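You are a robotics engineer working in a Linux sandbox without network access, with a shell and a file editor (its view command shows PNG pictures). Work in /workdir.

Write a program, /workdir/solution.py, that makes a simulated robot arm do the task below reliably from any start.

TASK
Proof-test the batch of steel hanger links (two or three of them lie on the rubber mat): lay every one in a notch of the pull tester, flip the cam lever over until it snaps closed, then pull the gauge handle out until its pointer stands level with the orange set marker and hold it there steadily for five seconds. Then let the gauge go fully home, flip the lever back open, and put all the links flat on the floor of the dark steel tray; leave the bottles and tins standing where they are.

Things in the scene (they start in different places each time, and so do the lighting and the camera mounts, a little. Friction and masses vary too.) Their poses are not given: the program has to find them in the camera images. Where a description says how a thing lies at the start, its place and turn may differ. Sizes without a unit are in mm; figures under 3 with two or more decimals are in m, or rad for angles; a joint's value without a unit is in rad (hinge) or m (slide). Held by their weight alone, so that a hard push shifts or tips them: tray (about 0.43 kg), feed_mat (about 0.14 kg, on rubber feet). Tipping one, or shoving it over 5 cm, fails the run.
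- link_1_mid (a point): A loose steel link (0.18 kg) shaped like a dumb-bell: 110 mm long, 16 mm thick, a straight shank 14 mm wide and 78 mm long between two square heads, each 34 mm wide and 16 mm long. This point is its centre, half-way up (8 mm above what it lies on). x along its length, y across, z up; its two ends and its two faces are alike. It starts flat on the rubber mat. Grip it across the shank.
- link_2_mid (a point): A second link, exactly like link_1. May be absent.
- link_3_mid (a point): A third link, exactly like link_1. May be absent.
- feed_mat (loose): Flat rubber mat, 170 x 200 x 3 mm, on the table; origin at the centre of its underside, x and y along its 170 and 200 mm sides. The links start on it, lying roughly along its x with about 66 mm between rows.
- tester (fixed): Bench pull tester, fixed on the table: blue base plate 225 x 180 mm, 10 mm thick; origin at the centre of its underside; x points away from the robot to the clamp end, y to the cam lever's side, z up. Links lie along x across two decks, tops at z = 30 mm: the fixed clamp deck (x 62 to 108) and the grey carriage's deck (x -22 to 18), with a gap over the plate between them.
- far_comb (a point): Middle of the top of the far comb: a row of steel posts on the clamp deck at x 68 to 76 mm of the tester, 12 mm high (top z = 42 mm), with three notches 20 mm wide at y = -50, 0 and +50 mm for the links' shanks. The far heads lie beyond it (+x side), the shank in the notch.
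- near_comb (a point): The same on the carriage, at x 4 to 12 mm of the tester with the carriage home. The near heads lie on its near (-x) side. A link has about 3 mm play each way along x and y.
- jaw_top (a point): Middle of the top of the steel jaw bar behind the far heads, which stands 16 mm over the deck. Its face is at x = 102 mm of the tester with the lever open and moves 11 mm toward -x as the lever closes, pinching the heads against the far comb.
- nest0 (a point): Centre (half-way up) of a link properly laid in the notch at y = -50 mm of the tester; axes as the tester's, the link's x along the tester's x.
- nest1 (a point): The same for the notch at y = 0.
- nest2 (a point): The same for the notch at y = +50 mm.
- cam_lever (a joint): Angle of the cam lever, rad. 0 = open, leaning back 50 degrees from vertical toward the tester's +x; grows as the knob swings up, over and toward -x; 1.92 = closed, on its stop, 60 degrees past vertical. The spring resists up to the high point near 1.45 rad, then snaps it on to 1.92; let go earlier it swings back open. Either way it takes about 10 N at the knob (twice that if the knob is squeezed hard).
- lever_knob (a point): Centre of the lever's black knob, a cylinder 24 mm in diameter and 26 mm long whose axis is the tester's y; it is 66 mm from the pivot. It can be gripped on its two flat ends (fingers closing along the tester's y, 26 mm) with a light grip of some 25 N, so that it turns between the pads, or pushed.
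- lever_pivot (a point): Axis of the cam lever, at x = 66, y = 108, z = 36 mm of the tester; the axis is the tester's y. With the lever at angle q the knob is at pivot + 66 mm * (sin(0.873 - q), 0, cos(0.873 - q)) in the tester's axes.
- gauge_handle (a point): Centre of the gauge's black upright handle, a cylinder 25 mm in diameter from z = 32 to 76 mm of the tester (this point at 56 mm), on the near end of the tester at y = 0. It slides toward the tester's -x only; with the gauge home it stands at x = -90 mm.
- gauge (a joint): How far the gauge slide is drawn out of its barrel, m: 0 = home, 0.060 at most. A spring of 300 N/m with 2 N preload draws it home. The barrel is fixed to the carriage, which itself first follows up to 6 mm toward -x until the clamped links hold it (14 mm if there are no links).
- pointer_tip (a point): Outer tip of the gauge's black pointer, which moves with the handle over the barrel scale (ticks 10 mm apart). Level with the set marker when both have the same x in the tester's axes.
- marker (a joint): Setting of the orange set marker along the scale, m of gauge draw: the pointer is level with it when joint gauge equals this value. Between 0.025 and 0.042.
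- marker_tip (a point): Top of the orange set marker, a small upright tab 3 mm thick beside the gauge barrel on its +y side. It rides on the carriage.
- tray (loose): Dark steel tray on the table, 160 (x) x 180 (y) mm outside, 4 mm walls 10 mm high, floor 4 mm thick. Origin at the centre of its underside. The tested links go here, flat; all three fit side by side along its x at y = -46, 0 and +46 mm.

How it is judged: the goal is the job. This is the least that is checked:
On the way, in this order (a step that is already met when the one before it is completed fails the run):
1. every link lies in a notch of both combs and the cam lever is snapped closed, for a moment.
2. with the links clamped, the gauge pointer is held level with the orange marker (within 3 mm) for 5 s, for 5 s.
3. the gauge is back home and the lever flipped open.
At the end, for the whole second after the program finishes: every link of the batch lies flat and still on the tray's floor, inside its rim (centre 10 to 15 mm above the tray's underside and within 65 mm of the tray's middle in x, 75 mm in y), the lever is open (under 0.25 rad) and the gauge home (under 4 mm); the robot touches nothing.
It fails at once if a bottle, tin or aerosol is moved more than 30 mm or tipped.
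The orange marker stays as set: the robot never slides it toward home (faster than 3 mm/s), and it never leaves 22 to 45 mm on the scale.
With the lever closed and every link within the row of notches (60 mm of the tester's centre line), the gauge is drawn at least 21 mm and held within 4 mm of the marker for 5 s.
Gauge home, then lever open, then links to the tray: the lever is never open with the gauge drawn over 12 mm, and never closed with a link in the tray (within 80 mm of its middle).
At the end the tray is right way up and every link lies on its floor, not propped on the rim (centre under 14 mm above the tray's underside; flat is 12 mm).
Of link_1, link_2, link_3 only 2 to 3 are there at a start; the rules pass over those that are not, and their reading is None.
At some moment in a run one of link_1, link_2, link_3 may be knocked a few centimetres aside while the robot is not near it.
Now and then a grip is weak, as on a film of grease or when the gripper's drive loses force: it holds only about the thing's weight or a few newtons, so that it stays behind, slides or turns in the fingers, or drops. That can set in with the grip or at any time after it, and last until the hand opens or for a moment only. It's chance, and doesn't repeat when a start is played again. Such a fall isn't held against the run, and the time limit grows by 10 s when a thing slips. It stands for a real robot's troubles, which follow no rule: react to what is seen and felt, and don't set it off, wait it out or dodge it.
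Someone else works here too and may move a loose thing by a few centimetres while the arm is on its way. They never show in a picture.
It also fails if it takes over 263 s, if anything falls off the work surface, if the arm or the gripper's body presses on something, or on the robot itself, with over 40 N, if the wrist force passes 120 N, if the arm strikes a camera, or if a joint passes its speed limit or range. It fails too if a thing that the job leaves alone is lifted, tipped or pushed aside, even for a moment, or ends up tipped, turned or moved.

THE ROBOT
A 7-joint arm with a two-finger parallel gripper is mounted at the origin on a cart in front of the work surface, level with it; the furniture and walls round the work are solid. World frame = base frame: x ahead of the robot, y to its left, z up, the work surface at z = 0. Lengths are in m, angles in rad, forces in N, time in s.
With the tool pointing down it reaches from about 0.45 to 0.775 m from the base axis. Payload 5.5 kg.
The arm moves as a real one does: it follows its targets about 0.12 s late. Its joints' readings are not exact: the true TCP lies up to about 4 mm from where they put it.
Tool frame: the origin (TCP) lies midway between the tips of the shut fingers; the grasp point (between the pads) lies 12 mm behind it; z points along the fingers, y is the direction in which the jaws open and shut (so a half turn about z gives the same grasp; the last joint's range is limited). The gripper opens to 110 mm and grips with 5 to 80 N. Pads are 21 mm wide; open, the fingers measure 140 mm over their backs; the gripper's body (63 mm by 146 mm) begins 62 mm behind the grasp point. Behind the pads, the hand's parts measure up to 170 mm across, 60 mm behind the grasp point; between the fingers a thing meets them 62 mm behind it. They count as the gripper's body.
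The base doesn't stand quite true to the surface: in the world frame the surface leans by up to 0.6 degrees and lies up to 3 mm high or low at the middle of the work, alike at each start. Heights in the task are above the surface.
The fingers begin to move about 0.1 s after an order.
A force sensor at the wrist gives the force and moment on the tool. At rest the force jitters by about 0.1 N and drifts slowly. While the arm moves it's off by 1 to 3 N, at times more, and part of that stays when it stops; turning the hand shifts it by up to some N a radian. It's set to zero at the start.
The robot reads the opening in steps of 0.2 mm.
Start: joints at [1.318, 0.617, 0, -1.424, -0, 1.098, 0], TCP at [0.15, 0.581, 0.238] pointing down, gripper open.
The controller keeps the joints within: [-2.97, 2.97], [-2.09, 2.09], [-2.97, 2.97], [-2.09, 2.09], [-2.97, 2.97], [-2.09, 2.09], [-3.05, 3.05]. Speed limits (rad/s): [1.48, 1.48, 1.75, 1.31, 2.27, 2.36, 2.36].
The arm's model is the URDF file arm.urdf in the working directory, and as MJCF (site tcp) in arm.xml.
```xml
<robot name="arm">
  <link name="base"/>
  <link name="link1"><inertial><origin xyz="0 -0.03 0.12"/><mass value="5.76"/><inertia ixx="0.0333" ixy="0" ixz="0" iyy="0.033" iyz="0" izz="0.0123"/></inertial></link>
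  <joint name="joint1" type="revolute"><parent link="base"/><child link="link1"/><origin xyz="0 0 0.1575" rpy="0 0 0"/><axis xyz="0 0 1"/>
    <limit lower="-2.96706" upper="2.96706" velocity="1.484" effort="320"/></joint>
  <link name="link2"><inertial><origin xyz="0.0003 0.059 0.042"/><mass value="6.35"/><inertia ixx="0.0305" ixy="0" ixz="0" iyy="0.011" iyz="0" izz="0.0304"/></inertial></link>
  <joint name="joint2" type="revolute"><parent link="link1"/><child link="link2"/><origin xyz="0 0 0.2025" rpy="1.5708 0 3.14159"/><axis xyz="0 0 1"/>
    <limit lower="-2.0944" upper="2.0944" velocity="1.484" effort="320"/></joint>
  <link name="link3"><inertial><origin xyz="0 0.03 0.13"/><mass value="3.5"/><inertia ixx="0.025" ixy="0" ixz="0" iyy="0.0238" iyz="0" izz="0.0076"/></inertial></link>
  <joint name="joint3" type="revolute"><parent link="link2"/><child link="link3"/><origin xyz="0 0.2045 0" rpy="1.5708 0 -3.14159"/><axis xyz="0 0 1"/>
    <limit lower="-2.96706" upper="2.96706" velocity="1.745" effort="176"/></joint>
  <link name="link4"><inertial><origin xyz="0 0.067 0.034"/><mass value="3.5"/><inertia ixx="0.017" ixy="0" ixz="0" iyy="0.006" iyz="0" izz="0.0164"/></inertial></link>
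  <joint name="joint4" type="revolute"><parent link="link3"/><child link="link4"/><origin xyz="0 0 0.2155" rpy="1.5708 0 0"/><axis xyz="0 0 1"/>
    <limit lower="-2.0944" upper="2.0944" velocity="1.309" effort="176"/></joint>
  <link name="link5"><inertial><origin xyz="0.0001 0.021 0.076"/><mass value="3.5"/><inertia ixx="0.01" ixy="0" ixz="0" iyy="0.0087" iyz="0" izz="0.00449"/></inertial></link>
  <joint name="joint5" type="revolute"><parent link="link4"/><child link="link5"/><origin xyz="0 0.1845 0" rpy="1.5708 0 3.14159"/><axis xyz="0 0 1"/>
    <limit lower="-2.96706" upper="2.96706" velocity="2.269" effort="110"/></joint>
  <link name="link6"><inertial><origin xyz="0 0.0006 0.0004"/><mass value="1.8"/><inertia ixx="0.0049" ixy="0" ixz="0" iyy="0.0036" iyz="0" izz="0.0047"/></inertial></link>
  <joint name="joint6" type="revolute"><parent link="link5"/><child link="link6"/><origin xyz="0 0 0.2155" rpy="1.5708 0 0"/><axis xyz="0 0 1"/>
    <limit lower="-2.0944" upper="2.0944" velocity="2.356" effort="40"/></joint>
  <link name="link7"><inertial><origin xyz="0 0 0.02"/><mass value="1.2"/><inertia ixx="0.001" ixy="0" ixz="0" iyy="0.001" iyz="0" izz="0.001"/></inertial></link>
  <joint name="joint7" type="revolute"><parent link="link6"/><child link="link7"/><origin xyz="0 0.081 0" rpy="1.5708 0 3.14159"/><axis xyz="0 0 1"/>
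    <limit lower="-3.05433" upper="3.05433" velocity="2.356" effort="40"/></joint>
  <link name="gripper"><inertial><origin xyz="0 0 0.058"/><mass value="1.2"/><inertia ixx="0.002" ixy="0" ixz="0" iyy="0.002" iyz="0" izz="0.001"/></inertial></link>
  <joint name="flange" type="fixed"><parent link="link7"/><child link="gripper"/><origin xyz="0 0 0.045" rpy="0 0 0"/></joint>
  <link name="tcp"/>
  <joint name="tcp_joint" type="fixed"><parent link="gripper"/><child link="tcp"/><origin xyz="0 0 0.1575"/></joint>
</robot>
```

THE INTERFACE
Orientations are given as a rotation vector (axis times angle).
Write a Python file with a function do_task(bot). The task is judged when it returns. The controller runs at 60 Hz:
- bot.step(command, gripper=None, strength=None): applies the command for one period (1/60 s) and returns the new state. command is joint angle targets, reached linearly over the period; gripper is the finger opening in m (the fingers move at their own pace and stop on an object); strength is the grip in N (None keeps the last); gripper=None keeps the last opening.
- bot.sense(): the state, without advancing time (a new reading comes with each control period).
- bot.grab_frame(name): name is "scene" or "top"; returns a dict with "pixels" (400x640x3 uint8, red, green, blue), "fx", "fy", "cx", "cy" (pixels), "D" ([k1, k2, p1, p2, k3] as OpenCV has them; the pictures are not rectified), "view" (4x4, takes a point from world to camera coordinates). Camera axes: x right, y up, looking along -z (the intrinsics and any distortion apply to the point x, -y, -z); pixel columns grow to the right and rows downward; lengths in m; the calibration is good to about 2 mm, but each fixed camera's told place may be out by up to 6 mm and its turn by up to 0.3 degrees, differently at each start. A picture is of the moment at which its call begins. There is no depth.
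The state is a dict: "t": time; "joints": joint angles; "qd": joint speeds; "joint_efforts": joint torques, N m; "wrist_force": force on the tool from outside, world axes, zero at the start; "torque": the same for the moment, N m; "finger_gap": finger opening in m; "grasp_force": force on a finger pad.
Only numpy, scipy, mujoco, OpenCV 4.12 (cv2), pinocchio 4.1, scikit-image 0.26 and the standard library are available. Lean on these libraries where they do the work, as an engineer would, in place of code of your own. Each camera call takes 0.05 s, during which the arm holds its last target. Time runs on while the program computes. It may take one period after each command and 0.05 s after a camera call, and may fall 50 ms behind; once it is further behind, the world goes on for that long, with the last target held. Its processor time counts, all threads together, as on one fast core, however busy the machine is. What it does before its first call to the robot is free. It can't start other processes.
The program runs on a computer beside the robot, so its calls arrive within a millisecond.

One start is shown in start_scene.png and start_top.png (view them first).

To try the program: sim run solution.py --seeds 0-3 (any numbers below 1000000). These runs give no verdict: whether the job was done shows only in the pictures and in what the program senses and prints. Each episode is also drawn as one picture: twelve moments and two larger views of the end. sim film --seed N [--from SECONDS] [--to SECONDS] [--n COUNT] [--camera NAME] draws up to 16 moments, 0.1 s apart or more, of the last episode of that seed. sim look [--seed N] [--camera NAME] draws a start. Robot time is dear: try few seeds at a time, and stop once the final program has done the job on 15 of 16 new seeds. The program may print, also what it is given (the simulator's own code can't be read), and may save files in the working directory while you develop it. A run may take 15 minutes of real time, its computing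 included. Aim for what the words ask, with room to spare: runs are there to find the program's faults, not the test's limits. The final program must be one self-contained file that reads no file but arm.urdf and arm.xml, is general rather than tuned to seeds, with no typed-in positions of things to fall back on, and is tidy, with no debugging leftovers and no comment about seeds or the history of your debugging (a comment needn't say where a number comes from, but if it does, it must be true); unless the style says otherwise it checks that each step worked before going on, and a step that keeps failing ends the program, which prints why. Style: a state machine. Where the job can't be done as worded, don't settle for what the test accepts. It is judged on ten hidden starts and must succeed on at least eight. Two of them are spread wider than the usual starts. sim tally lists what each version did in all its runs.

View /workdir/start_scene.png

View /workdir/start_top.png

```bash
cd /workdir; ls -la; cat arm.xml; sim --help; sim run --help; sim look --help; sim film --help; nproc; python -V
```

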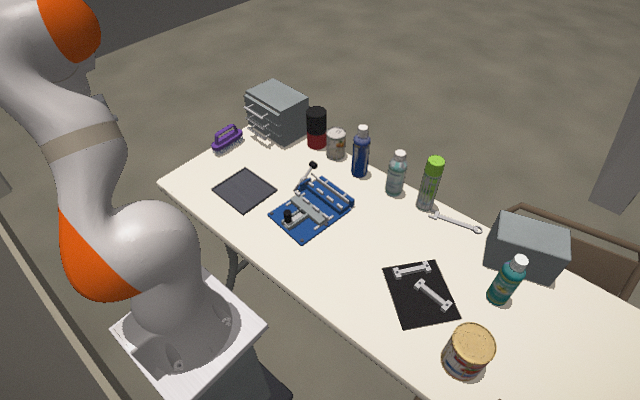

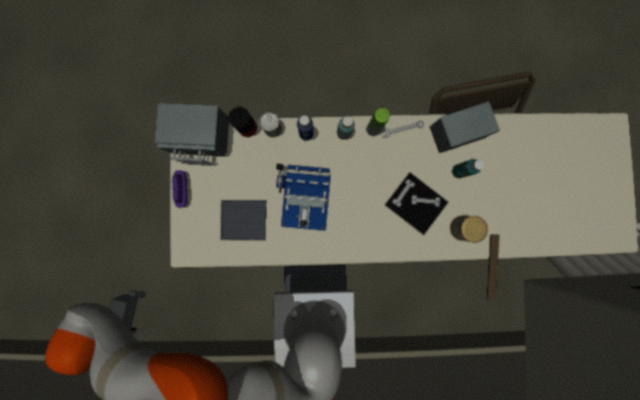

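```text
total 784
drwxr-xr-x  3 agent agent   4096 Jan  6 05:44 .
drwxr-xr-x 23 root  root    4096 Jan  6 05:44 ..
-rw-r--r--  1 agent agent   3287 Jan  1  1970 arm.urdf
-rw-r--r--  1 agent agent   2241 Jan  1  1970 arm.xml
drwxr-xr-x  2 agent agent   4096 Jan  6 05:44 pics
-rw-r--r--  1 agent agent 401962 Jan  1  1970 start_scene.png
-rw-r--r--  1 agent agent 375900 Jan  1  1970 start_top.png
<mujoco model="arm">
  <compiler angle="radian" eulerseq="XYZ"/>
  <worldbody>
    <body name="link1" pos="0 0 0.1575" euler="0 0 0">
      <joint name="joint1" axis="0 0 1" range="-2.96706 2.96706" armature="6.61"/>
      <inertial pos="0 -0.03 0.12" mass="5.76" fullinertia="0.0333 0.033 0.0123 0 0 0"/>
      <body name="link2" pos="0 0 0.2025" euler="1.5708 0 3.14159">
        <joint name="joint2" axis="0 0 1" range="-2.0944 2.0944" armature="6.61"/>
        <inertial pos="0.0003 0.059 0.042" mass="6.35" fullinertia="0.0305 0.011 0.0304 0 0 0"/>
        <body name="link3" pos="0 0.2045 0" euler="1.5708 0 -3.14159">
          <joint name="joint3" axis="0 0 1" range="-2.96706 2.96706" armature="3.13"/>
          <inertial pos="0 0.03 0.13" mass="3.5" fullinertia="0.025 0.0238 0.0076 0 0 0"/>
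          <body name="link4" pos="0 0 0.2155" euler="1.5708 0 0">
            <joint name="joint4" axis="0 0 1" range="-2.0944 2.0944" armature="3.13"/>
            <inertial pos="0 0.067 0.034" mass="3.5" fullinertia="0.017 0.006 0.0164 0 0 0"/>
            <body name="link5" pos="0 0.1845 0" euler="1.5708 0 3.14159">
              <joint name="joint5" axis="0 0 1" range="-2.96706 2.96706" armature="1.76"/>
              <inertial pos="0.0001 0.021 0.076" mass="3.5" fullinertia="0.01 0.0087 0.00449 0 0 0"/>
              <body name="link6" pos="0 0 0.2155" euler="1.5708 0 0">
                <joint name="joint6" axis="0 0 1" range="-2.0944 2.0944" armature="0.514"/>
                <inertial pos="0 0.0006 0.0004" mass="1.8" fullinertia="0.0049 0.0036 0.0047 0 0 0"/>
                <body name="link7" pos="0 0.081 0" euler="1.5708 0 3.14159">
                  <joint name="joint7" axis="0 0 1" range="-3.05433 3.05433" armature="0.504"/>
                  <inertial pos="0 0 0.02" mass="1.2" fullinertia="0.001 0.001 0.001 0 0 0"/>
                  <body name="gripper" pos="0 0 0.045" euler="0 0 0">
                    <inertial pos="0 0 0.058" mass="1.2" diaginertia="0.002 0.002 0.001"/>
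                    <site name="tcp" pos="0 0 0.1575"/>
                  </body>
                </body>
              </body>
            </body>
          </body>
        </body>
      </body>
    </body>
  </worldbody>
</mujoco>usage: sim [-h] {run,look,film,tally} ...

positional arguments:
  {run,look,film,tally}

options:
  -h, --help            show this help message and exit
usage: sim run [-h] [--seeds SEEDS] [--film] program

positional arguments:
  program

options:
  -h, --help     show this help message and exit
  --seeds SEEDS
  --film
usage: sim look [-h] [--seed SEED] [--camera CAMERA]

options:
  -h, --help       show this help message and exit
  --seed SEED
  --camera CAMERA
usage: sim film [-h] [--seed SEED] [--from START] [--to STOP] [--n N]
                [--camera CAMERA]

options:
  -h, --help       show this help message and exit
  --seed SEED
  --from START
  --to STOP
  --n N
  --camera CAMERA
4
Python 3.13.15
```

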